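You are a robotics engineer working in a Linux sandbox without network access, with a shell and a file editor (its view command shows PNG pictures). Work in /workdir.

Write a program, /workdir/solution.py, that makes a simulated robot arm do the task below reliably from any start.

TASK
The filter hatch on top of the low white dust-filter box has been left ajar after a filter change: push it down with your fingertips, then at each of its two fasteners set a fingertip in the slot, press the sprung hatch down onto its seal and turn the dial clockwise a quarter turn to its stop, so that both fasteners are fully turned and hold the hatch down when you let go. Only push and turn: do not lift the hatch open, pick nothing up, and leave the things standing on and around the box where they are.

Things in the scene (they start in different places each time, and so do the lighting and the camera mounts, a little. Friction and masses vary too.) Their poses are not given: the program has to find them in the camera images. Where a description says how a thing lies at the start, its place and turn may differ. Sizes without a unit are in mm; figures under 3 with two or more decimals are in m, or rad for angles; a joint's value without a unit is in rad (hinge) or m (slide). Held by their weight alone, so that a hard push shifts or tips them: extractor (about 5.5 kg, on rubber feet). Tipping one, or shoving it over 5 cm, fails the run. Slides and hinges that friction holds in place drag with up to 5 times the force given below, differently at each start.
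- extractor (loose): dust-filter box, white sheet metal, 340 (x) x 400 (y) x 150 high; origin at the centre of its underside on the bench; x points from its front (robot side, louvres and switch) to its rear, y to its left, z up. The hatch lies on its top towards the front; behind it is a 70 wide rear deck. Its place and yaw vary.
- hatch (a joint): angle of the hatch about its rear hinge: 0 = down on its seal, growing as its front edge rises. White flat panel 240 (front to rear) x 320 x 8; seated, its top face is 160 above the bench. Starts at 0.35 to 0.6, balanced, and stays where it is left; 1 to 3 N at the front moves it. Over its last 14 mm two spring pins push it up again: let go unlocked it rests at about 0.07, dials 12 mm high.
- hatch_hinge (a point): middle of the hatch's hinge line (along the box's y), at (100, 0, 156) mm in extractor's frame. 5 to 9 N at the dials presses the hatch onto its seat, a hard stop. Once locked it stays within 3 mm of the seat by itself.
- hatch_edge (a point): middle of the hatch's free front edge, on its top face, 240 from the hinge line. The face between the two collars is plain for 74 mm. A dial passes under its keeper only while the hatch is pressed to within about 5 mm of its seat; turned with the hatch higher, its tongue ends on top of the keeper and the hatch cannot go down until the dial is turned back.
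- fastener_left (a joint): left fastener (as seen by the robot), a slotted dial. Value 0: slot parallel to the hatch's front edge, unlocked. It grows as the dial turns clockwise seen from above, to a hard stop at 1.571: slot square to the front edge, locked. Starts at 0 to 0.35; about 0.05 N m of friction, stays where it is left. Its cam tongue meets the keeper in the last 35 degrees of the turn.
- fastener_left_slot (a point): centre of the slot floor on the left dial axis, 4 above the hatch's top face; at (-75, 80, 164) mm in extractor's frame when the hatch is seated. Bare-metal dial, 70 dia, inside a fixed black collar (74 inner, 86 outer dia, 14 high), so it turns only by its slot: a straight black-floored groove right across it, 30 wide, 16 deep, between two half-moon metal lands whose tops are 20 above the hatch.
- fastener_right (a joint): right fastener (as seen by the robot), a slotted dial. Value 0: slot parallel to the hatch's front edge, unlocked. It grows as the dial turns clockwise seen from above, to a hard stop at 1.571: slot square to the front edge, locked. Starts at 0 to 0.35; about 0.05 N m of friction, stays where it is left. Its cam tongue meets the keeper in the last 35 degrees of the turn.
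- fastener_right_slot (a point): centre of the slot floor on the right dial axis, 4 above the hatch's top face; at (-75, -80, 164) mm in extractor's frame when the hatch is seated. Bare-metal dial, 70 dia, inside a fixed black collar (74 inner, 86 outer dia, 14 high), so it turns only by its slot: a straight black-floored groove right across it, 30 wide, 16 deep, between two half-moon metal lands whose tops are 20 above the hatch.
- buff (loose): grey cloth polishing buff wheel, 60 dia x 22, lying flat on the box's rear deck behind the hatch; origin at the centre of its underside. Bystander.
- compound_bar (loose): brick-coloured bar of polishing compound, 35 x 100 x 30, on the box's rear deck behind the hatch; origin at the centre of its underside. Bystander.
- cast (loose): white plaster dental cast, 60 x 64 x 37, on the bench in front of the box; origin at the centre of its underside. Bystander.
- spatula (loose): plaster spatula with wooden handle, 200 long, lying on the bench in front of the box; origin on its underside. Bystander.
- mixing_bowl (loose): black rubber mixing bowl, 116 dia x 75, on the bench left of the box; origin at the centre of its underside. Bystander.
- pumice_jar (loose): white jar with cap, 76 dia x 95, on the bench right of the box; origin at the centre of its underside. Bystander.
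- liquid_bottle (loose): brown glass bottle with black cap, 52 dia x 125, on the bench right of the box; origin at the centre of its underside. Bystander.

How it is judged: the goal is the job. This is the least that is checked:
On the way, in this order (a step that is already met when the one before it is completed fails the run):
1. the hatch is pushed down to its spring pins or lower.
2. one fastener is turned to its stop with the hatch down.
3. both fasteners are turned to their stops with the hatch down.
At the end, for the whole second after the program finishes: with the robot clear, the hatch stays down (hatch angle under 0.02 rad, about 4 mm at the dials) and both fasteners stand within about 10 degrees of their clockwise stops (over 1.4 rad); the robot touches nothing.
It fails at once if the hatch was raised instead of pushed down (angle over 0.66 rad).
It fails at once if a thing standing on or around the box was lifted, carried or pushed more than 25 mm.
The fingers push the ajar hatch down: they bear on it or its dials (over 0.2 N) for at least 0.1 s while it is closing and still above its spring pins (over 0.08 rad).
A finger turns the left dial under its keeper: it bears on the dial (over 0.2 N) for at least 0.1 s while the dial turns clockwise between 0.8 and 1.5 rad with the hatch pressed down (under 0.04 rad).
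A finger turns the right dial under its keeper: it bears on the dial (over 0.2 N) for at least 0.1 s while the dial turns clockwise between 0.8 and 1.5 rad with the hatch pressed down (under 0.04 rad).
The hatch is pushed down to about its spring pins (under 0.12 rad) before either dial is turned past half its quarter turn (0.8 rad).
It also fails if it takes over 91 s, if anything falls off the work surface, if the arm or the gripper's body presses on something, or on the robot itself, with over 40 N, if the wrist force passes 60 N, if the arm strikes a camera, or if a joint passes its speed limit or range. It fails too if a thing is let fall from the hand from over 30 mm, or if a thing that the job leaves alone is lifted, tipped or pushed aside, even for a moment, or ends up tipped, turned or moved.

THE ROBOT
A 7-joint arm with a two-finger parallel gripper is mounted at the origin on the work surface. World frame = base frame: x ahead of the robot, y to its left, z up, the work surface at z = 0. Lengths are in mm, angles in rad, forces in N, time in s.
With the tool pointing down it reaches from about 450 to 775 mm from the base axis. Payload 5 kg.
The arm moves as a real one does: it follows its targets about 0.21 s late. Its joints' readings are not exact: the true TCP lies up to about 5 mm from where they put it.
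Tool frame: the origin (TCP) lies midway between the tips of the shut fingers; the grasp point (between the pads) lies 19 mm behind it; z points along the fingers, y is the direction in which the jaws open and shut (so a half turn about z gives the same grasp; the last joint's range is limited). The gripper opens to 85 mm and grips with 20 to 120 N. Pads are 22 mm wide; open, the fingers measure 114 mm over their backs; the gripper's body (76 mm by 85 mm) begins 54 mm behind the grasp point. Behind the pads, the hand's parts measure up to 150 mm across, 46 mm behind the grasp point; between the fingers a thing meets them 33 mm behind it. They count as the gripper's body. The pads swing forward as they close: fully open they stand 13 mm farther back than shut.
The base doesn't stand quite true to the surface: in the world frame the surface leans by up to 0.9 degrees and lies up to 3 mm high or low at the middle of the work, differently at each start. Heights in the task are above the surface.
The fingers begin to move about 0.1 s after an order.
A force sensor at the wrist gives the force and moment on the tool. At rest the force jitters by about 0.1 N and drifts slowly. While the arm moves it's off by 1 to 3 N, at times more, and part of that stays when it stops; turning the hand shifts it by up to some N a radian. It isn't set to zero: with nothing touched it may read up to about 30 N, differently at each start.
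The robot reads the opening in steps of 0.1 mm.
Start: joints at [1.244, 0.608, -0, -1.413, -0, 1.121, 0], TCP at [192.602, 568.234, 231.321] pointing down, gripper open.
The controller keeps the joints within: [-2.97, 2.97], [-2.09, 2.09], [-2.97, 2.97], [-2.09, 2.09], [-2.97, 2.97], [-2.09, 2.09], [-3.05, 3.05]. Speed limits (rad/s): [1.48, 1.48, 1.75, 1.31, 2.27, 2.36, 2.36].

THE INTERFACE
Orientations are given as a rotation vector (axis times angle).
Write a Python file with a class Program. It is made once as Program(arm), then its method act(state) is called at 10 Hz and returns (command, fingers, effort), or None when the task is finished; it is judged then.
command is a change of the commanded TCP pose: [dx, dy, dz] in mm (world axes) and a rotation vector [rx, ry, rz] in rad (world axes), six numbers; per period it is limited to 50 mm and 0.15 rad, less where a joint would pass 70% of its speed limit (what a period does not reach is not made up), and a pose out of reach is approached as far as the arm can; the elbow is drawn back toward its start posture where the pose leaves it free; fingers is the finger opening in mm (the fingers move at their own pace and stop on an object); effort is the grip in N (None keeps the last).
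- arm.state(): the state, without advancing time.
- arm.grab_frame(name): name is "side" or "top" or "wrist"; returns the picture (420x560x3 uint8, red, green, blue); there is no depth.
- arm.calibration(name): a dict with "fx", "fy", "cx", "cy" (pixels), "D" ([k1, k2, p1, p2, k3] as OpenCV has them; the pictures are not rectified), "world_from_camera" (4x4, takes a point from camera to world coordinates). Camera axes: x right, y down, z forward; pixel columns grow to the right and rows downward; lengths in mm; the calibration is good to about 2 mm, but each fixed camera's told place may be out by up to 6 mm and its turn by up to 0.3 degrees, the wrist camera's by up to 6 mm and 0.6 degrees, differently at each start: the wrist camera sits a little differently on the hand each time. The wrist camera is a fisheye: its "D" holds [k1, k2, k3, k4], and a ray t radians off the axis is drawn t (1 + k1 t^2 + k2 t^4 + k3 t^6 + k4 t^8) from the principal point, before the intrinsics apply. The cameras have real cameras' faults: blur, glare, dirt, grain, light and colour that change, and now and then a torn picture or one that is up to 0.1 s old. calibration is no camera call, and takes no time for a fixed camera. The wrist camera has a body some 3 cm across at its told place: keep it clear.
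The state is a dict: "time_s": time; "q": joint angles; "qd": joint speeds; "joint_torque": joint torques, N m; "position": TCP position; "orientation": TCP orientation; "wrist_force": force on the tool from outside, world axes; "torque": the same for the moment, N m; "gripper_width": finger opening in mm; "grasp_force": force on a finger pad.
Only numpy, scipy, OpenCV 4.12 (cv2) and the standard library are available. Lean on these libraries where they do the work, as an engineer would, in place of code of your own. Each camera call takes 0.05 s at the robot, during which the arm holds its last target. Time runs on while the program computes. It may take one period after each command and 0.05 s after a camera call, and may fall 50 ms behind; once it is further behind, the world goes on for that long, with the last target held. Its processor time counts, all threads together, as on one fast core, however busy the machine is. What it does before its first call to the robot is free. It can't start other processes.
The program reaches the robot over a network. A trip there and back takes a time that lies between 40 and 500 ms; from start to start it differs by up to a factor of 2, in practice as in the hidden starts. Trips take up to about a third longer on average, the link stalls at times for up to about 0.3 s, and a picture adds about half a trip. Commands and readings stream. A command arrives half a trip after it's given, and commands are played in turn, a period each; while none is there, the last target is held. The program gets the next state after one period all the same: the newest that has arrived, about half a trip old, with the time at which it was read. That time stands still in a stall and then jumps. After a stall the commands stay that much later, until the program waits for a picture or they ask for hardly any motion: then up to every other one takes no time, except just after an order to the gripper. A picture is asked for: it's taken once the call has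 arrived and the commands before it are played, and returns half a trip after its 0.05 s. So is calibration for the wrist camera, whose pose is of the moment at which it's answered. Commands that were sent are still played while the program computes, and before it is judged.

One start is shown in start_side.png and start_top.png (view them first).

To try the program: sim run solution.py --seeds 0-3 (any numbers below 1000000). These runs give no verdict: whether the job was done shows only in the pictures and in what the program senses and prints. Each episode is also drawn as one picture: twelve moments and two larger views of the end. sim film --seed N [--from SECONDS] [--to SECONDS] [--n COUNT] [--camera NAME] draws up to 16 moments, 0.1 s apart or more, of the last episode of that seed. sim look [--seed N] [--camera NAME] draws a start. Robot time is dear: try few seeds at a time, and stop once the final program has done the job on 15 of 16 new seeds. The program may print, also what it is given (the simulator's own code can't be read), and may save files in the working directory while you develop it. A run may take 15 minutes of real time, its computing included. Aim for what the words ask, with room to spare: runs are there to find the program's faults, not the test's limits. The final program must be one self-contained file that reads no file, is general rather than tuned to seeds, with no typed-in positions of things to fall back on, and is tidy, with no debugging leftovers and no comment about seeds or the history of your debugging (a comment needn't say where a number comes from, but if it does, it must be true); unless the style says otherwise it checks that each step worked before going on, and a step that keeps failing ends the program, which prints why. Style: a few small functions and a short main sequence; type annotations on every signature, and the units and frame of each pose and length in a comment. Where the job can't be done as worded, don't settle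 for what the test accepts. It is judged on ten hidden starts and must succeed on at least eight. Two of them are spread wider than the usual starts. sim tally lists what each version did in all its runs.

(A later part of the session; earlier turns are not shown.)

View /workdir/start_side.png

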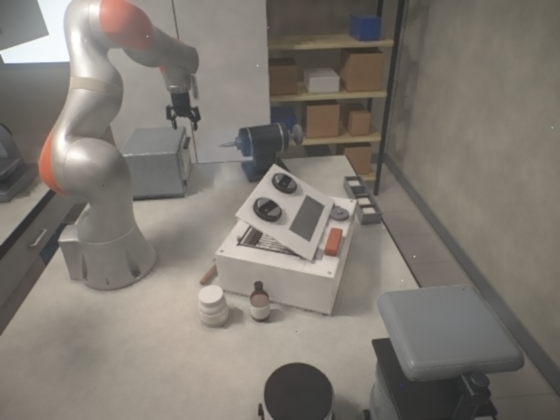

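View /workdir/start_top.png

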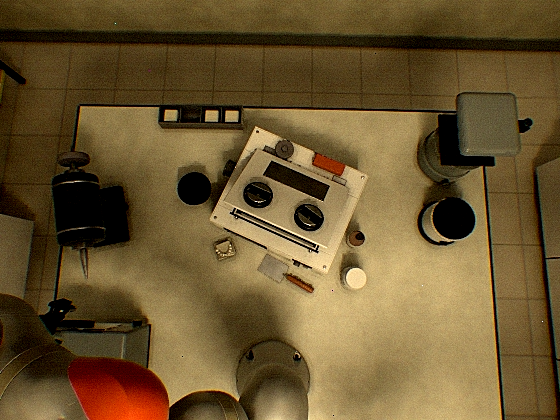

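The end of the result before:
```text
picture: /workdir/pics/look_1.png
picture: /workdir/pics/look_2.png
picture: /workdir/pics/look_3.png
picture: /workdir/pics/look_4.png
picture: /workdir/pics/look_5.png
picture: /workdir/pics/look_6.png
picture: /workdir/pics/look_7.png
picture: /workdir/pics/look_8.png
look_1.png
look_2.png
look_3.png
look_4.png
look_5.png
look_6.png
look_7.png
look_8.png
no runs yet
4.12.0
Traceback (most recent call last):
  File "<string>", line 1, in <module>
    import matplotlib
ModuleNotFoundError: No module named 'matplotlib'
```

```bash
cd /workdir; python3 -c "
import cv2,numpy as np
I=[cv2.imread(f'pics/look_{i}.png') for i in range(1,9)]
print([i.shape for i in I])
cv2.imwrite('m.png',np.vstack([np.hstack(I[0:3]),np.hstack(I[3:6])]))"
```

View /workdir/m.png

View /workdir/pics/look_7.png

```text
[(420, 560, 3), (420, 560, 3), (420, 560, 3), (420, 560, 3), (420, 560, 3), (420, 560, 3), (420, 560, 3), (420, 560, 3)]
```

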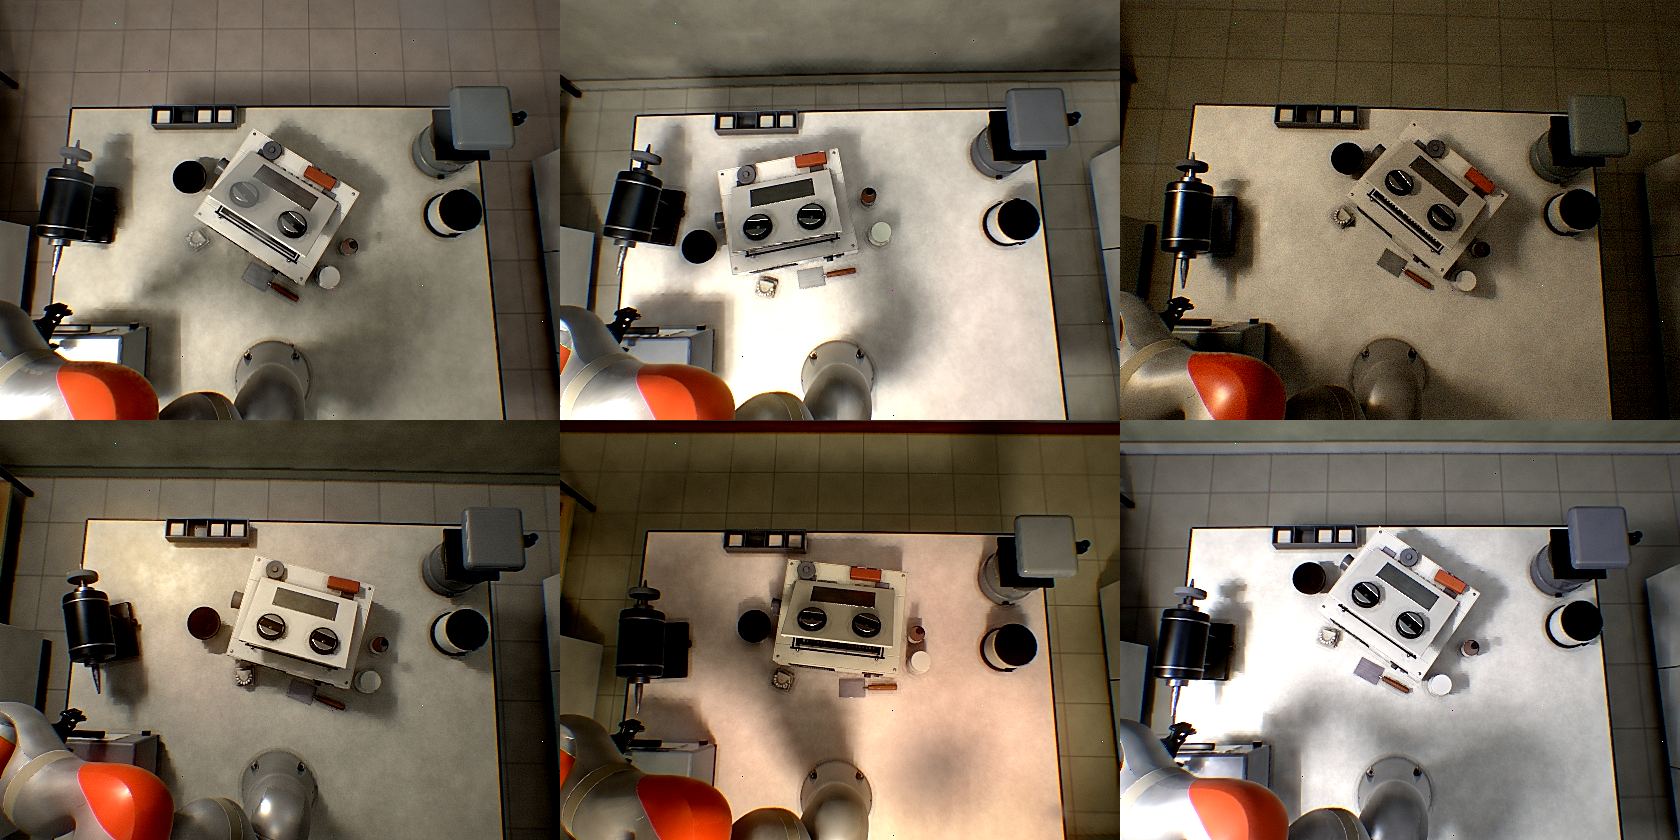

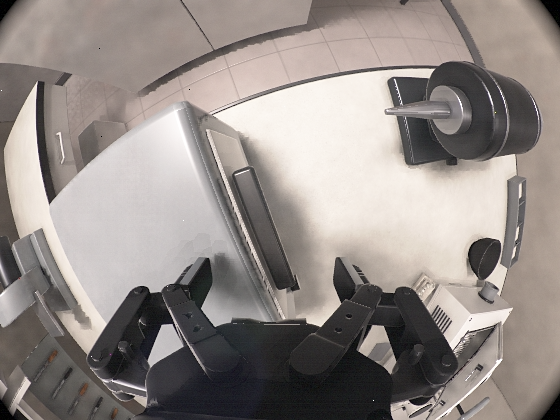

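```bash
cd /workdir; mkdir -p d; cat > probe0.py <<'E'
import numpy as np, pickle, time, os
class Program:
    def __init__(s, arm): s.arm=arm
    def act(s, st):
        a=s.arm
        d={'st':st}
        for n in ('top','side','wrist'):
            d[n+'_c']=a.calibration(n); d[n]=[a.grab_frame(n) for _ in range(2 if n!='wrist' else 1)]
        k=len([f for f in os.listdir('/workdir/d') if f.startswith('p0')])
        pickle.dump(d,open(f'/workdir/d/p0_{int(time.time()*1000)}_{os.getpid()}.pkl','wb'))
        np.set_printoptions(precision=4,suppress=True)
        print(st, a.state()['time_s'])
        for n in ('top','side','wrist'): print(n,d[n+'_c'])
        return None
E
time sim run probe0.py --seeds 0-1; ls d
```

```text
seed 0: ran (2.23 s)
  peaks (forces smoothed over 0.04 s; joint_speed as a share of its limit): {'wrist_N': 0.03, 'joint_speed': 0.0}
  printed:
    {'time_s': 0.0, 'q': array([ 1.244 ,  0.6078,  0.    , -1.4132,  0.    ,  1.1206,  0.    ]), 'qd': array([-0.0012, -0.0006, -0.0013,  0.    ,  0.0006,  0.0025,  0.0003]), 'joint_torque': array([ -0.1894, -58.4745,  -0.5071,  23.7688,  -0.6401,   0.0349,
             0.0048]), 'position': array([192.6021, 568.2354, 231.3219]), 'orientation': array([-2.5532, -1.8305,  0.    ]), 'wrist_force': array([  7.8624,  15.3941, -25.8031]), 'torque': array([ 0.3844, -0.4786, -0.1702]), 'grasp_force': 0.0, 'gripper_width': 85.43599999999999} 0.8917
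    top {'fx': 378.0991666666667, 'fy': 377.6208333333334, 'cx': 283.57166666666666, 'cy': 209.75083333333333, 'D': array([-0.0562,  0.0644,  0.0006,  0.0008, -0.0208]), 'world_from_camera': array([[  -0.0073,   -0.9846,    0.1746,  333.9524],
           [  -1.    ,    0.0083,    0.0052,  -46.7737],
           [  -0.0066,   -0.1745,   -0.9846, 1309.9339],
           [   0.    ,    0.    ,    0.    ,    1.    ]])}
    side {'fx': 372.89000000000004, 'fy': 372.89000000000004, 'cx': 279.5, 'cy': 209.5, 'D': array([-0.05,  0.06,  0.  ,  0.  ,  0.  ]), 'world_from_camera': array([[   0.9966,   -0.0399,    0.0719,  453.1587],
           [  -0.082 ,   -0.5494,    0.8316, -985.9618],
           [   0.0064,   -0.8346,   -0.5508,  812.6247],
           [   0.    ,    0.    ,    0.    ,    1.    ]])}
    wrist {'fx': 215.852, 'fy': 215.845, 'cx': 279.1535, 'cy': 218.145, 'D': array([-0.0226,  0.0027, -0.0017, -0.    ]), 'world_from_camera': array([[  0.9471,  -0.3088,  -0.0873, 223.0102],
           [ -0.3209,  -0.9108,  -0.2597, 632.938 ],
           [  0.0007,   0.274 ,  -0.9617, 372.9302],
           [  0.    ,   0.    ,   0.    ,   1.    ]])}
seed 1: ran (2.16 s)
  peaks (forces smoothed over 0.04 s; joint_speed as a share of its limit): {'wrist_N': 0.03, 'joint_speed': 0.0}
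  printed:
    {'time_s': 0.0, 'q': array([ 1.244 ,  0.6078,  0.    , -1.4132,  0.    ,  1.1206, -0.    ]), 'qd': array([-0.0012, -0.    ,  0.0015,  0.001 ,  0.0009,  0.0011,  0.0005]), 'joint_torque': array([ -0.6937, -58.0282,  -0.7366,  23.9542,  -0.6611,   0.0023,
             0.0048]), 'position': array([192.6014, 568.2326, 231.32  ]), 'orientation': array([ 2.5532,  1.8305, -0.    ]), 'wrist_force': array([  2.3705, -14.4741,  -6.6482]), 'torque': array([-0.1626,  0.0443, -0.1691]), 'grasp_force': 0.0, 'gripper_width': 85.43599999999999} 0.825
    top {'fx': 378.0991666666667, 'fy': 377.6208333333334, 'cx': 283.57166666666666, 'cy': 209.75083333333333, 'D': array([-0.0562,  0.0644,  0.0006,  0.0008, -0.0208]), 'world_from_camera': array([[  -0.0199,   -0.9851,    0.1709,  332.6275],
           [  -0.9998,    0.0202,   -0.0001,  -24.171 ],
           [  -0.0033,   -0.1709,   -0.9853, 1330.7526],
           [   0.    ,    0.    ,    0.    ,    1.    ]])}
    side {'fx': 372.89000000000004, 'fy': 372.89000000000004, 'cx': 279.5, 'cy': 209.5, 'D': array([-0.05,  0.06,  0.  ,  0.  ,  0.  ]), 'world_from_camera': array([[   0.9942,   -0.0872,    0.0633,  462.8659],
           [  -0.1016,   -0.5647,    0.819 , -964.13  ],
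           [  -0.0357,   -0.8207,   -0.5703,  833.8025],
           [   0.    ,    0.    ,    0.    ,    1.    ]])}
    wrist {'fx': 215.852, 'fy': 215.845, 'cx': 279.1535, 'cy': 218.145, 'D': array([-0.0226,  0.0027, -0.0017, -0.    ]), 'world_from_camera': array([[  0.9471,  -0.3088,  -0.0873, 223.0049],
           [ -0.3209,  -0.9108,  -0.2597, 632.9403],
           [  0.0007,   0.274 ,  -0.9617, 372.9257],
           [  0.    ,   0.    ,   0.    ,   1.    ]])}
2 run
p0_1799215919028_1353.pkl
p0_1799215919527_1352.pkl

real	0m10.391s
user	0m0.068s
sys	0m0.020s
```

```bash
cd /workdir; python3 -c "
import cv2,numpy as np,pickle,glob
rows=[]
for f in sorted(glob.glob('d/p0*')):
    d=pickle.load(open(f,'rb')); print(f,d['top_c']['world_from_camera'][:3,3])
    rows.append(np.hstack([cv2.resize(d['top'][0][110:310,140:380,::-1],None,fx=3.5,fy=3.5,interpolation=cv2.INTER_CUBIC),cv2.resize(d['side'][0][130:330,160:400,::-1],None,fx=3.5,fy=3.5,interpolation=cv2.INTER_CUBIC)]))
cv2.imwrite('m.png',np.vstack(rows))"
```

View /workdir/m.png

```text
d/p0_1799215919028_1353.pkl [ 332.62748038  -24.1709909  1330.75260201]
d/p0_1799215919527_1352.pkl [ 333.95237665  -46.77371393 1309.93392411]
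```

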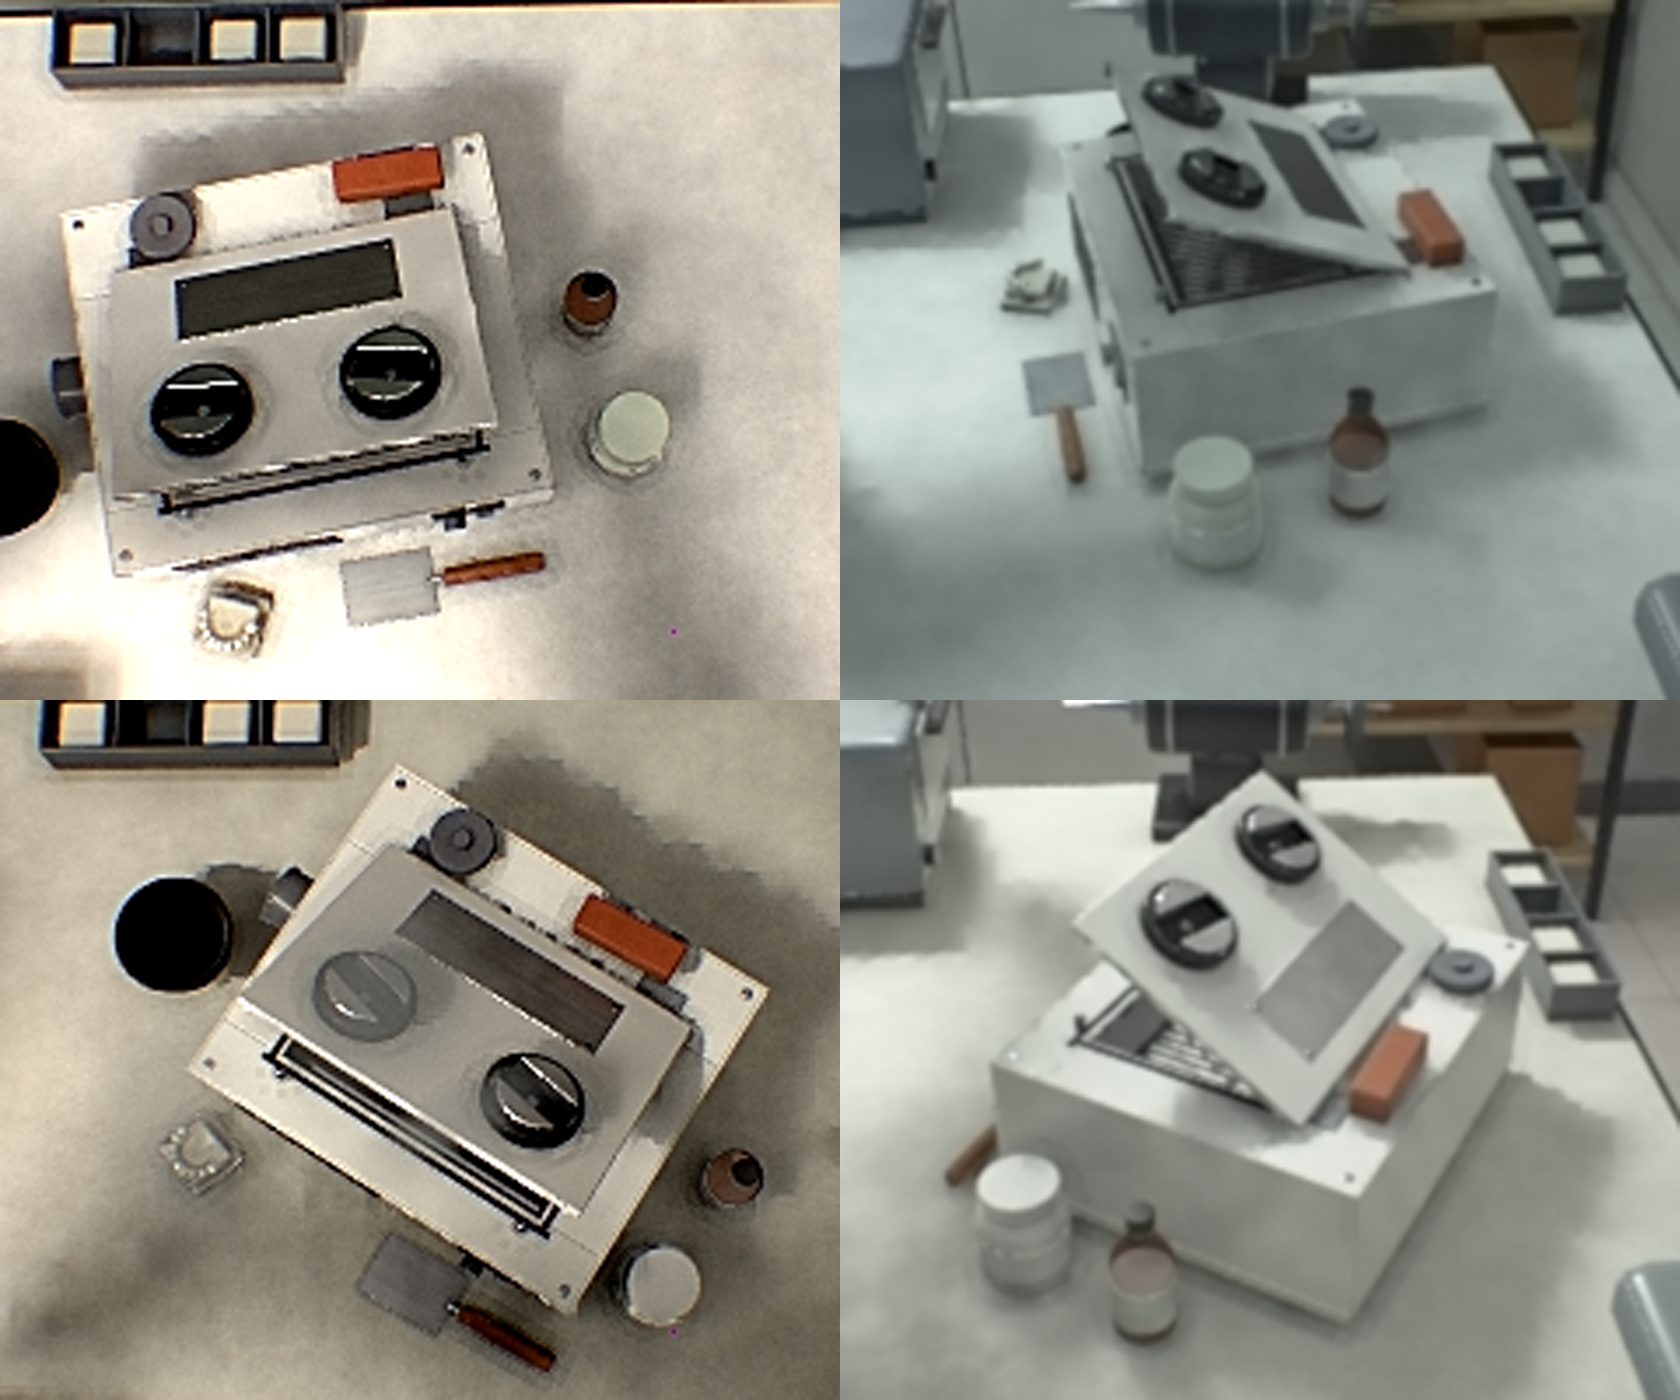

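```bash
cd /workdir; cat > coarse.py <<'E'
import numpy as np, cv2
from scipy.spatial.transform import Rotation as Rot
def project(cal,T,P):
    pc=(P.reshape(-1,3)-T[:3,3])@T[:3,:3]
    K=np.array([[cal['fx'],0,cal['cx']],[0,cal['fy'],cal['cy']],[0,0,1]])
    f=cv2.fisheye.projectPoints if len(cal['D'])==4 else cv2.projectPoints
    uv=f(np.ascontiguousarray(pc.reshape(-1,1,3)),np.zeros(3),np.zeros(3),K,np.asarray(cal['D'],float))[0]
    return uv.reshape(P.shape[:-1]+(2,))
def coarse(img,cal):
    c=5.; xs=np.arange(200,1050,c); ys=np.arange(-550,550,c)
    X,Y=np.meshgrid(xs,ys,indexing='ij')
    uv=project(cal,cal['world_from_camera'],np.dstack([X,Y,np.full_like(X,245.)])).astype(np.float32)
    g=cv2.GaussianBlur(np.sqrt(img.mean(2).astype(np.float32)),(0,0),0.8)
    m=cv2.remap(g,uv[...,0],uv[...,1],cv2.INTER_LINEAR)
    n=32; a=np.arange(-n,n+1)*c; U,V=np.meshgrid(a,a,indexing='ij')
    res=[]
    for yaw in np.radians(np.arange(-88,89,4)):
        u=U*np.cos(yaw)+V*np.sin(yaw); v=-U*np.sin(yaw)+V*np.cos(yaw)
        r=np.hypot(u/0.92,abs(v)-80)
        t=np.ones_like(u); t[r<43]=0; t[r<33]=.2; t[(abs(v)<100)&(u>70)&(u<120)]=0.4
        mask=((abs(v)<145)&(u>-52)&(u<130)).astype(np.float32)
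        s=cv2.matchTemplate(m,t.astype(np.float32),cv2.TM_CCOEFF_NORMED,mask=mask)
        i,j=np.unravel_index(np.nanargmax(s),s.shape)
        res.append((s[i,j],xs[i+n],ys[j+n],yaw))
    res.sort(reverse=True)
    return res
if __name__=='__main__':
    import pickle,glob,time
    for f in sorted(glob.glob('d/p0*')):
        d=pickle.load(open(f,'rb')); t=time.time(); r=coarse(d['top'][0],d['top_c']); print(np.round(r[:3],2),np.round(r[8:12],2),time.time()-t)
    for i in range(1,7):
        r=coarse(cv2.imread(f'pics/look_{i}.png'),d['top_c']); print(np.round(r[0],2),np.round(r[10],2))
E
python3 coarse.py
```

```text
[[8.10e-01 4.85e+02 1.50e+02 1.40e-01]
 [8.10e-01 4.85e+02 1.45e+02 2.10e-01]
 [7.40e-01 4.85e+02 1.50e+02 7.00e-02]] [[ 4.90e-01  5.40e+02  0.00e+00  4.90e-01]
 [ 4.80e-01  5.65e+02  2.00e+01  9.10e-01]
 [ 4.80e-01  5.60e+02  1.50e+01  7.70e-01]
 [ 4.80e-01  4.75e+02  1.50e+02 -7.00e-02]] 0.6300411224365234
[[ 5.9e-01  5.2e+02  5.0e+00 -5.6e-01]
 [ 5.8e-01  5.2e+02  5.0e+00 -4.9e-01]
 [ 5.6e-01  5.2e+02  5.0e+00 -6.3e-01]] [[ 4.40e-01  6.20e+02 -8.00e+01  1.40e-01]
 [ 4.30e-01  6.25e+02 -8.50e+01  2.80e-01]
 [ 4.30e-01  6.20e+02 -8.00e+01  2.10e-01]
 [ 4.20e-01  6.20e+02 -8.00e+01  7.00e-02]] 0.5534391403198242
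[  0.59 520.     5.    -0.56] [ 4.3e-01  6.2e+02 -8.0e+01  2.1e-01]
[8.00e-01 4.85e+02 1.25e+02 2.10e-01] [ 4.70e-01  4.70e+02  1.25e+02 -7.00e-02]
[  0.72 550.   -85.    -0.7 ] [ 4.30e-01  6.00e+02  1.20e+02 -1.47e+00]
[ 8.7e-01  5.1e+02 -8.0e+01 -2.8e-01] [   0.53  410.   -165.     -1.47]
[ 7.00e-01  5.45e+02 -2.50e+01 -1.40e-01] [ 4.20e-01  5.25e+02 -2.00e+01 -4.20e-01]
[  0.83 580.     5.    -0.63] [5.1e-01 7.5e+02 1.9e+02 8.4e-01]
```

```bash
cd /workdir; (sed '/^if __name__/,$d' coarse.py; cat <<'E'
import pickle,time,os
def down(yaw): return Rot.from_euler('z',yaw)*Rot.from_euler('x',np.pi)
class Program:
    def __init__(s,arm):
        s.arm=arm; s.g=s.main(); s.log=[]; s.shots=[]; s.w=0
    def act(s,st):
        s.st=st; s.log.append((st,getattr(s,'p',None),getattr(s,'yaw',None)))
        try: return next(s.g)
        except StopIteration:
            pickle.dump((s.log,s.shots),open(f'/workdir/d/p1_{s.tag}.pkl','wb')); return None
    def step(s,p,yaw):
        c=np.r_[p-s.p,0,0,yaw-s.yaw]; s.p=np.array(p,float); s.yaw=yaw
        return c,s.w,40
    def move(s,p,yaw,v=250,w=1.0):
        p=np.array(p,float); p0,y0=s.p.copy(),s.yaw
        n=int(np.ceil(max(np.linalg.norm(p-p0)/v,abs(yaw-y0)/w,.3)*15.7))
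        for k in range(1,n+1):
            u=.5-.5*np.cos(np.pi*k/n); yield s.step(p0+u*(p-p0),y0+u*(yaw-y0))
    def wait(s,n):
        for _ in range(n): yield s.step(s.p,s.yaw)
    def shot(s,names=('wrist',)):
        yield from s.wait(6)
        for n in names: s.shots.append((n,s.arm.grab_frame(n),s.arm.calibration(n),s.arm.state()))
        print('shot',s.st['time_s'],s.st['position']-s.p,s.st['q'].round(2))
    def main(s):
        s.p=s.st['position'].copy(); R=Rot.from_rotvec(s.st['orientation']).as_matrix(); s.yaw=np.arctan2(R[1,0],R[0,0])
        yield from s.shot(('top','side'))
        _,x,y,yaw=coarse(s.shots[0][1],s.shots[0][2])[0]; s.tag=f'{x:.0f}_{y:.0f}'
        f=np.array([np.cos(yaw),np.sin(yaw),0]); c=np.array([x,y,0]); Z=np.array([0,0,1.])
        yield from s.move(s.p+Z*150,s.yaw)
        yield from s.move(c-30*f+380*Z,yaw)
        yield from s.shot()
        yield from s.move(c-25*f+310*Z,yaw)
        yield from s.shot()
        f0=s.st['wrist_force'][2]
        while s.p[2]>185:
            yield s.step(s.p-Z*4-f*0.5,s.yaw)
        while s.p[2]>148 and s.st['wrist_force'][2]-f0<16:
            yield s.step(s.p-Z*0.6,s.yaw)
        yield from s.wait(8)
        q=s.p*[1,1,0]
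        yield from s.move(q+Z*260,yaw)
        yield from s.shot(('wrist','top','side'))
        yield from s.move(q+Z*260,yaw-1.57)
        yield from s.shot()
        l=np.cross(Z,f); s.w=30
        yield from s.move(c-15*f+80*l+Z*225,yaw)
        yield from s.shot()
        yield from s.move(c-15*f+80*l+Z*225,yaw-1.57)
        yield from s.shot()
E
) > probe1.py; time sim run probe1.py --seeds 0-1; ls d
```

```text
seed 0: ran (29.25 s, 0.15 s of it while the program computed)
  peaks (forces smoothed over 0.04 s; joint_speed as a share of its limit): {'wrist_N': 49.24, 'joint_speed': 0.39}
  printed:
    shot 0.5667 [ 0.00179315 -0.00261614 -0.00028267] [ 1.24  0.61 -0.   -1.41 -0.    1.12 -0.  ]
    shot 6.65 [-0.03747653  0.06039661 -0.01375018] [ 0.29  0.26 -0.3  -1.54  0.08  1.35  0.53]
    shot 7.9833 [-0.01914278  0.00943215  0.36956431] [ 0.2   0.32 -0.2  -1.64  0.07  1.19  0.54]
    shot 17.0167 [ 0.0241808   0.00147163 -0.32914426] [ 0.07  0.34 -0.01 -1.75  0.01  1.05  0.61]
    shot 20.6917 [-0.00063808 -0.00235829 -0.00563119] [ 0.19  0.34 -0.17 -1.75  0.06  1.06  2.13]
    shot 24.025 [-0.09783831 -0.08613087  0.04705831] [ 0.04  0.52  0.14 -1.57 -0.08  1.05  0.77]
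    shot 27.55 [-0.0018394  -0.00320982 -0.00535494] [ 0.26  0.53 -0.16 -1.57  0.09  1.05  2.2 ]
seed 1: ran (28.57 s, 0.15 s of it while the program computed)
  peaks (forces smoothed over 0.04 s; joint_speed as a share of its limit): {'wrist_N': 48.14, 'joint_speed': 0.39}
  printed:
    shot 0.5583 [-1.67935297e-04 -2.25265455e-04 -5.51269676e-05] [ 1.24  0.61 -0.   -1.41  0.    1.12  0.  ]
    shot 5.8417 [-0.05944358  0.11119986 -0.00675638] [ 0.52  0.22 -0.25 -1.59  0.05  1.34  0.12]
    shot 7.2083 [-0.02373428 -0.00359873  0.37290929] [ 0.44  0.28 -0.17 -1.69  0.05  1.18  0.13]
    shot 16.65 [ 0.02816796  0.01119288 -0.38778869] [ 0.33  0.3  -0.02 -1.81  0.01  1.04  0.17]
    shot 20.3083 [-0.00057436 -0.00024778 -0.00337277] [ 0.45  0.3  -0.16 -1.81  0.05  1.04  1.7 ]
    shot 23.6417 [-0.0052956  -0.02651393  0.00673014] [ 0.36  0.44  0.13 -1.71 -0.07  1.    0.37]
    shot 26.9667 [-1.71782344e-03  9.47106450e-05 -4.13635698e-03] [ 0.57  0.44 -0.14 -1.71  0.07  1.    1.83]
seed 0 drawn, picture: /workdir/pics/film_4_0.png
seed 1 drawn, picture: /workdir/pics/film_4_1.png
2 run
p0_1799215919028_1353.pkl
p0_1799215919527_1352.pkl
p1_485_150.pkl
p1_520_5.pkl

real	1m25.930s
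user	0m0.061s
sys	0m0.027s
```

```bash
cd /workdir; python3 -c "
import cv2,numpy as np,pickle,glob
np.set_printoptions(precision=2,suppress=True,linewidth=200)
for k,f in enumerate(sorted(glob.glob('d/p1*'))):
    log,sh=pickle.load(open(f,'rb'))
    W=[s[1][...,::-1] for s in sh if s[0]=='wrist']
    cv2.imwrite(f'm{k}.png',np.vstack([np.hstack(W[:3]),np.hstack(W[3:6])]))
    if k==1:
      for st,p,y in log[70:175]: print(round(st['time_s'],2),p,st['position'],st['wrist_force'],st['torque'],st['gripper_width'])
"
```

View /workdir/m0.png

View /workdir/m1.png

View /workdir/pics/film_4_0.png

```text
7.69 [498.8   18.25 310.  ] [498.65  18.43 314.57] [  9.4   12.24 -26.04] [ 0.24 -0.15  0.02] 0.0
7.79 [498.8   18.25 310.  ] [498.71  18.32 311.95] [  9.82  12.25 -26.01] [ 0.24 -0.15  0.02] 0.0
7.89 [498.8   18.25 310.  ] [498.76  18.27 310.83] [  9.96  12.11 -25.61] [ 0.23 -0.16  0.02] 0.0
7.98 [498.8   18.25 310.  ] [498.78  18.26 310.37] [  9.65  11.84 -25.87] [ 0.23 -0.14  0.02] 0.0
8.32 [498.37  18.51 306.  ] [498.8   18.24 310.02] [  9.79  12.09 -25.54] [ 0.23 -0.15  0.03] 0.0
8.42 [497.95  18.78 302.  ] [498.76  18.29 309.35] [  9.65  11.91 -25.13] [ 0.24 -0.15  0.02] 0.0
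8.52 [497.53  19.04 298.  ] [498.53  18.43 307.15] [  9.43  12.33 -25.58] [ 0.23 -0.16  0.02] 0.0
8.62 [497.1   19.31 294.  ] [498.2   18.64 304.  ] [  9.73  11.11 -25.93] [ 0.23 -0.15  0.02] 0.0
8.72 [496.68  19.57 290.  ] [497.81  18.88 300.37] [  9.83  11.73 -24.99] [ 0.23 -0.16  0.02] 0.0
8.82 [496.25  19.84 286.  ] [497.41  19.13 296.53] [  9.65  12.14 -26.41] [ 0.24 -0.15  0.02] 0.0
8.92 [495.83  20.1  282.  ] [497.    19.38 292.71] [  9.39  11.89 -25.27] [ 0.23 -0.16  0.02] 0.0
9.01 [495.41  20.37 278.  ] [496.63  19.62 289.18] [  9.78  11.86 -25.12] [ 0.23 -0.14  0.02] 0.0
9.12 [494.98  20.63 274.  ] [496.18  19.9  284.92] [  9.35  11.48 -25.46] [ 0.23 -0.16  0.02] 0.0
9.22 [494.56  20.9  270.  ] [495.76  20.16 280.95] [  9.42  11.24 -26.03] [ 0.23 -0.16  0.02] 0.0
9.32 [494.13  21.16 266.  ] [495.33  20.43 276.96] [  9.    12.22 -22.64] [0.36 0.02 0.03] 0.0
9.42 [493.71  21.43 262.  ] [494.93  20.7  273.02] [  9.38  12.05 -23.54] [ 0.3  -0.08  0.02] 0.0
9.45 [493.29  21.69 258.  ] [494.78  20.8  271.69] [  9.41  12.22 -23.52] [ 0.3  -0.07  0.03] 0.0
9.62 [492.86  21.96 254.  ] [494.08  21.24 265.02] [ 10.1   12.12 -23.57] [ 0.3  -0.06  0.02] 0.0
9.72 [492.44  22.22 250.  ] [493.65  21.5  261.02] [  8.81  11.99 -24.33] [ 0.31 -0.05  0.03] 0.0
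9.82 [492.01  22.49 246.  ] [493.22  21.77 257.02] [  9.53  12.23 -24.28] [ 0.31 -0.05  0.02] 0.0
9.92 [491.59  22.75 242.  ] [492.8   22.04 253.02] [  9.11  12.58 -24.32] [ 0.32 -0.04  0.02] 0.0
10.02 [491.17  23.02 238.  ] [492.37  22.3  249.02] [  8.8   12.75 -24.55] [ 0.31 -0.04  0.02] 0.0
10.12 [490.74  23.28 234.  ] [491.94  22.57 245.02] [  9.84  12.25 -24.39] [ 0.33 -0.05  0.02] 0.0
10.22 [490.32  23.55 230.  ] [491.51  22.84 241.01] [  8.53  12.55 -23.98] [ 0.33 -0.02  0.01] 0.0
10.32 [489.89  23.81 226.  ] [491.09  23.1  237.01] [  9.07  11.82 -24.02] [ 0.32 -0.01  0.02] 0.0
10.42 [489.47  24.08 222.  ] [490.66  23.37 233.01] [  9.01  12.61 -23.6 ] [ 0.33 -0.02  0.02] 0.0
10.52 [489.05  24.34 218.  ] [490.25  23.63 229.12] [  9.15  12.16 -23.95] [ 0.35 -0.    0.04] 0.0
10.62 [488.62  24.61 214.  ] [489.83  23.89 225.23] [  9.39  11.88 -23.95] [ 0.34 -0.01  0.03] 0.0
10.72 [488.2   24.87 210.  ] [489.41  24.15 221.29] [  9.16  12.08 -23.16] [ 0.35 -0.    0.02] 0.0
10.81 [487.77  25.14 206.  ] [489.02  24.39 217.65] [  8.65  11.73 -23.89] [0.36 0.01 0.02] 0.0
10.92 [487.35  25.4  202.  ] [488.56  24.68 213.33] [  9.56  12.1  -24.14] [0.37 0.02 0.02] 0.0
11.01 [486.93  25.67 198.  ] [488.17  24.93 209.67] [  9.03  12.3  -24.14] [0.37 0.01 0.02] 0.0
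11.11 [486.5   25.93 194.  ] [487.75  25.19 205.67] [  8.86  11.94 -24.43] [0.37 0.03 0.02] 0.0
11.22 [486.08  26.2  190.  ] [487.28  25.48 201.33] [  8.26  13.05 -24.98] [0.38 0.03 0.02] 0.0
11.32 [485.65  26.46 186.  ] [486.86  25.75 197.33] [  8.38  12.12 -24.1 ] [0.39 0.03 0.02] 0.0
11.42 [485.23  26.73 182.  ] [486.43  26.02 193.34] [  8.8   11.83 -24.88] [0.4  0.04 0.02] 0.0
11.52 [485.23  26.73 181.4 ] [486.    26.29 189.33] [  8.73  12.58 -24.66] [0.43 0.05 0.02] 0.0
11.62 [485.23  26.73 180.8 ] [485.6   26.53 185.71] [  8.59  12.66 -24.45] [0.47 0.01 0.01] 0.0
11.71 [485.23  26.73 180.2 ] [485.39  26.66 183.52] [  8.89  12.76 -24.17] [0.46 0.01 0.01] 0.0
11.82 [485.23  26.73 179.6 ] [485.27  26.73 181.95] [  8.88  12.57 -24.43] [0.46 0.02 0.02] 0.0
11.91 [485.23  26.73 179.  ] [485.23  26.76 181.06] [  9.19  12.65 -24.1 ] [0.42 0.02 0.02] 0.0
12.02 [485.23  26.73 178.4 ] [485.2   26.77 180.23] [  9.04  12.6  -24.6 ] [0.43 0.03 0.02] 0.0
12.12 [485.23  26.73 177.8 ] [485.19  26.78 179.56] [  9.12  12.69 -24.32] [0.42 0.05 0.02] 0.0
12.22 [485.23  26.73 177.2 ] [485.19  26.77 178.93] [  8.78  12.73 -24.22] [0.42 0.05 0.02] 0.0
12.32 [485.23  26.73 176.6 ] [485.18  26.77 178.32] [  8.85  12.84 -24.45] [0.42 0.05 0.01] 0.0
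12.42 [485.23  26.73 176.  ] [485.18  26.78 177.71] [  8.38  13.01 -24.42] [0.42 0.07 0.02] 0.0
12.52 [485.23  26.73 175.4 ] [485.18  26.78 177.11] [  8.85  13.01 -24.47] [0.42 0.07 0.02] 0.0
12.62 [485.23  26.73 174.8 ] [485.18  26.77 176.51] [  8.81  12.83 -24.03] [0.41 0.06 0.02] 0.0
12.72 [485.23  26.73 174.2 ] [485.18  26.77 175.91] [  8.69  12.69 -24.47] [0.4  0.06 0.02] 0.0
12.82 [485.23  26.73 173.6 ] [485.17  26.79 175.33] [  7.89  13.11 -21.03] [0.51 0.27 0.03] 0.0
12.92 [485.23  26.73 173.  ] [485.16  26.81 174.78] [  7.42  13.17 -20.72] [0.56 0.38 0.02] 0.0
13.01 [485.23  26.73 172.4 ] [485.13  26.83 174.23] [  7.38  13.18 -20.27] [0.61 0.44 0.03] 0.0
13.12 [485.23  26.73 171.8 ] [485.11  26.84 173.57] [  6.76  13.93 -20.  ] [0.67 0.52 0.02] 0.0
13.22 [485.23  26.73 171.2 ] [485.08  26.86 172.97] [  6.41  14.01 -19.78] [0.74 0.59 0.02] 0.0
13.32 [485.23  26.73 170.6 ] [485.06  26.88 172.37] [  6.34  14.03 -19.86] [0.8  0.66 0.03] 0.0
13.42 [485.23  26.73 170.  ] [485.03  26.9  171.76] [  5.81  14.77 -19.49] [0.85 0.73 0.02] 0.0
13.52 [485.23  26.73 169.4 ] [485.01  26.91 171.16] [  5.3   15.26 -19.22] [0.91 0.8  0.03] 0.0
13.62 [485.23  26.73 168.8 ] [484.99  26.93 170.56] [  5.13  15.3  -19.31] [0.96 0.86 0.03] 0.0
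13.71 [485.23  26.73 168.2 ] [484.97  26.94 170.01] [  4.87  15.23 -18.96] [1.01 0.91 0.02] 0.0
13.82 [485.23  26.73 167.6 ] [484.95  26.96 169.36] [  4.74  15.43 -18.86] [1.07 0.97 0.01] 0.0
13.92 [485.23  26.73 167.  ] [484.92  26.98 168.75] [  4.14  15.79 -18.58] [1.13 1.03 0.02] 0.0
14.02 [485.23  26.73 166.4 ] [484.91  26.99 168.15] [  3.98  16.18 -18.13] [1.18 1.08 0.03] 0.0
14.12 [485.23  26.73 165.8 ] [484.89  27.01 167.55] [  4.02  16.26 -18.  ] [1.24 1.15 0.02] 0.0
14.22 [485.23  26.73 165.2 ] [484.87  27.02 166.95] [  3.7   16.56 -17.96] [1.29 1.2  0.03] 0.0
14.32 [485.23  26.73 164.6 ] [484.85  27.04 166.34] [  3.21  16.99 -17.63] [1.34 1.25 0.03] 0.0
14.42 [485.23  26.73 164.  ] [484.83  27.05 165.74] [  3.33  17.16 -17.53] [1.39 1.29 0.03] 0.0
14.52 [485.23  26.73 163.4 ] [484.82  27.07 165.14] [  2.88  17.46 -17.27] [1.44 1.32 0.03] 0.0
14.61 [485.23  26.73 162.8 ] [484.81  27.08 164.59] [  2.74  17.22 -17.08] [1.46 1.37 0.04] 0.0
14.71 [485.23  26.73 162.2 ] [484.8   27.09 164.  ] [  2.66  17.5  -17.01] [1.49 1.39 0.03] 0.0
14.82 [485.23  26.73 161.6 ] [484.8   27.1  163.38] [  1.58  17.77 -13.23] [1.51 1.58 0.03] 0.0
14.92 [485.23  26.73 161.  ] [484.81  27.11 162.88] [ 0.39 17.54 -8.36] [1.53 1.87 0.02] 0.0
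15.02 [485.23  26.73 161.  ] [484.83  27.13 162.38] [-1.58 17.76 -1.53] [1.56 2.23 0.04] 0.0
15.12 [485.23  26.73 161.  ] [484.86  27.15 162.08] [-4.28 17.96 10.  ] [1.57 2.89 0.03] 0.0
15.22 [485.23  26.73 161.  ] [484.88  27.16 161.93] [-5.86 17.99 15.56] [1.57 3.24 0.03] 0.0
15.31 [485.23  26.73 161.  ] [484.9   27.16 161.87] [-6.7  18.03 18.08] [1.58 3.39 0.03] 0.0
15.41 [485.23  26.73 161.  ] [484.9   27.17 161.84] [-6.92 17.85 19.5 ] [1.57 3.48 0.02] 0.0
15.52 [485.23  26.73 161.  ] [484.9   27.17 161.82] [-7.27 17.78 19.9 ] [1.58 3.5  0.04] 0.0
15.62 [485.23  26.73 161.  ] [484.9   27.16 161.82] [-7.13 17.9  20.16] [1.58 3.53 0.03] 0.0
15.72 [485.23  26.73 161.  ] [484.9   27.16 161.82] [-7.16 18.01 20.13] [1.58 3.54 0.03] 0.0
15.82 [485.23  26.73 165.9 ] [484.9   27.17 161.81] [-7.29 17.89 20.3 ] [1.57 3.54 0.03] 0.0
15.91 [485.23  26.73 179.64] [484.84  27.16 162.12] [-3.74 18.1   3.77] [1.52 2.8  0.03] 0.0
16.02 [485.23  26.73 199.49] [484.88  27.01 165.04] [  5.88  14.48 -22.28] [0.91 0.66 0.03] 0.0
16.12 [485.23  26.73 221.51] [485.14  26.83 173.61] [ 10.01  11.69 -25.15] [ 0.19 -0.05  0.03] 0.0
16.22 [485.23  26.73 241.36] [485.46  26.76 187.83] [  9.96  11.3  -27.19] [ 0.24 -0.15  0.02] 0.0
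16.32 [485.23  26.73 255.1 ] [485.74  26.78 205.8 ] [ 10.38  11.98 -26.31] [ 0.23 -0.15  0.02] 0.0
16.4 [485.23  26.73 260.  ] [485.89  26.78 221.41] [  8.35  10.95 -24.78] [ 0.23 -0.15  0.02] 0.0
16.51 [485.23  26.73 260.  ] [485.89  26.78 238.99] [  9.93  12.58 -24.14] [ 0.23 -0.15  0.  ] 0.0
16.62 [485.23  26.73 260.  ] [485.7   26.76 250.44] [  9.52  11.57 -25.31] [ 0.23 -0.15  0.02] 0.0
16.72 [485.23  26.73 260.  ] [485.5   26.74 255.74] [  9.55  12.68 -25.39] [ 0.23 -0.15  0.02] 0.0
16.82 [485.23  26.73 260.  ] [485.36  26.73 258.16] [  9.92  12.09 -25.58] [ 0.23 -0.15  0.01] 0.0
16.92 [485.23  26.73 260.  ] [485.29  26.73 259.22] [  9.75  11.84 -25.92] [ 0.23 -0.16  0.02] 0.0
17.02 [485.23  26.73 260.  ] [485.25  26.73 259.67] [  9.81  11.87 -25.89] [ 0.23 -0.15  0.02] 0.0
17.7 [485.23  26.73 260.  ] [485.23  26.72 260.  ] [  9.76  11.86 -26.  ] [ 0.22 -0.15  0.02] 0.0
17.8 [485.23  26.73 260.  ] [485.23  26.75 260.  ] [  9.74  12.04 -25.86] [ 0.22 -0.15  0.02] 0.0
17.9 [485.23  26.73 260.  ] [485.23  26.75 260.  ] [  9.74  12.17 -26.04] [ 0.23 -0.15  0.02] 0.0
18.0 [485.23  26.73 260.  ] [485.23  26.72 260.  ] [  9.48  12.23 -25.98] [ 0.24 -0.15  0.02] 0.0
18.1 [485.23  26.73 260.  ] [485.23  26.72 260.  ] [  9.35  11.66 -25.95] [ 0.24 -0.14  0.02] 0.0
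18.2 [485.23  26.73 260.  ] [485.23  26.72 260.  ] [  9.24  11.08 -26.55] [ 0.23 -0.13  0.02] 0.0
18.3 [485.23  26.73 260.  ] [485.23  26.72 259.99] [ 10.24  11.49 -25.7 ] [ 0.24 -0.13  0.03] 0.0
18.4 [485.23  26.73 260.  ] [485.23  26.72 259.99] [  9.61  11.86 -25.71] [ 0.25 -0.11  0.04] 0.0
18.5 [485.23  26.73 260.  ] [485.23  26.72 259.99] [  9.01  11.12 -26.18] [ 0.26 -0.1   0.05] 0.0
18.6 [485.23  26.73 260.  ] [485.22  26.72 259.99] [  8.29  12.02 -25.97] [ 0.28 -0.09  0.06] 0.0
18.69 [485.23  26.73 260.  ] [485.22  26.72 259.98] [  8.97  11.34 -26.24] [ 0.28 -0.07  0.07] 0.0
18.8 [485.23  26.73 260.  ] [485.22  26.72 259.98] [  8.89  12.01 -25.54] [ 0.31 -0.07  0.09] 0.0
18.9 [485.23  26.73 260.  ] [485.22  26.72 259.98] [  9.03  11.08 -25.99] [ 0.32 -0.06  0.08] 0.0
```

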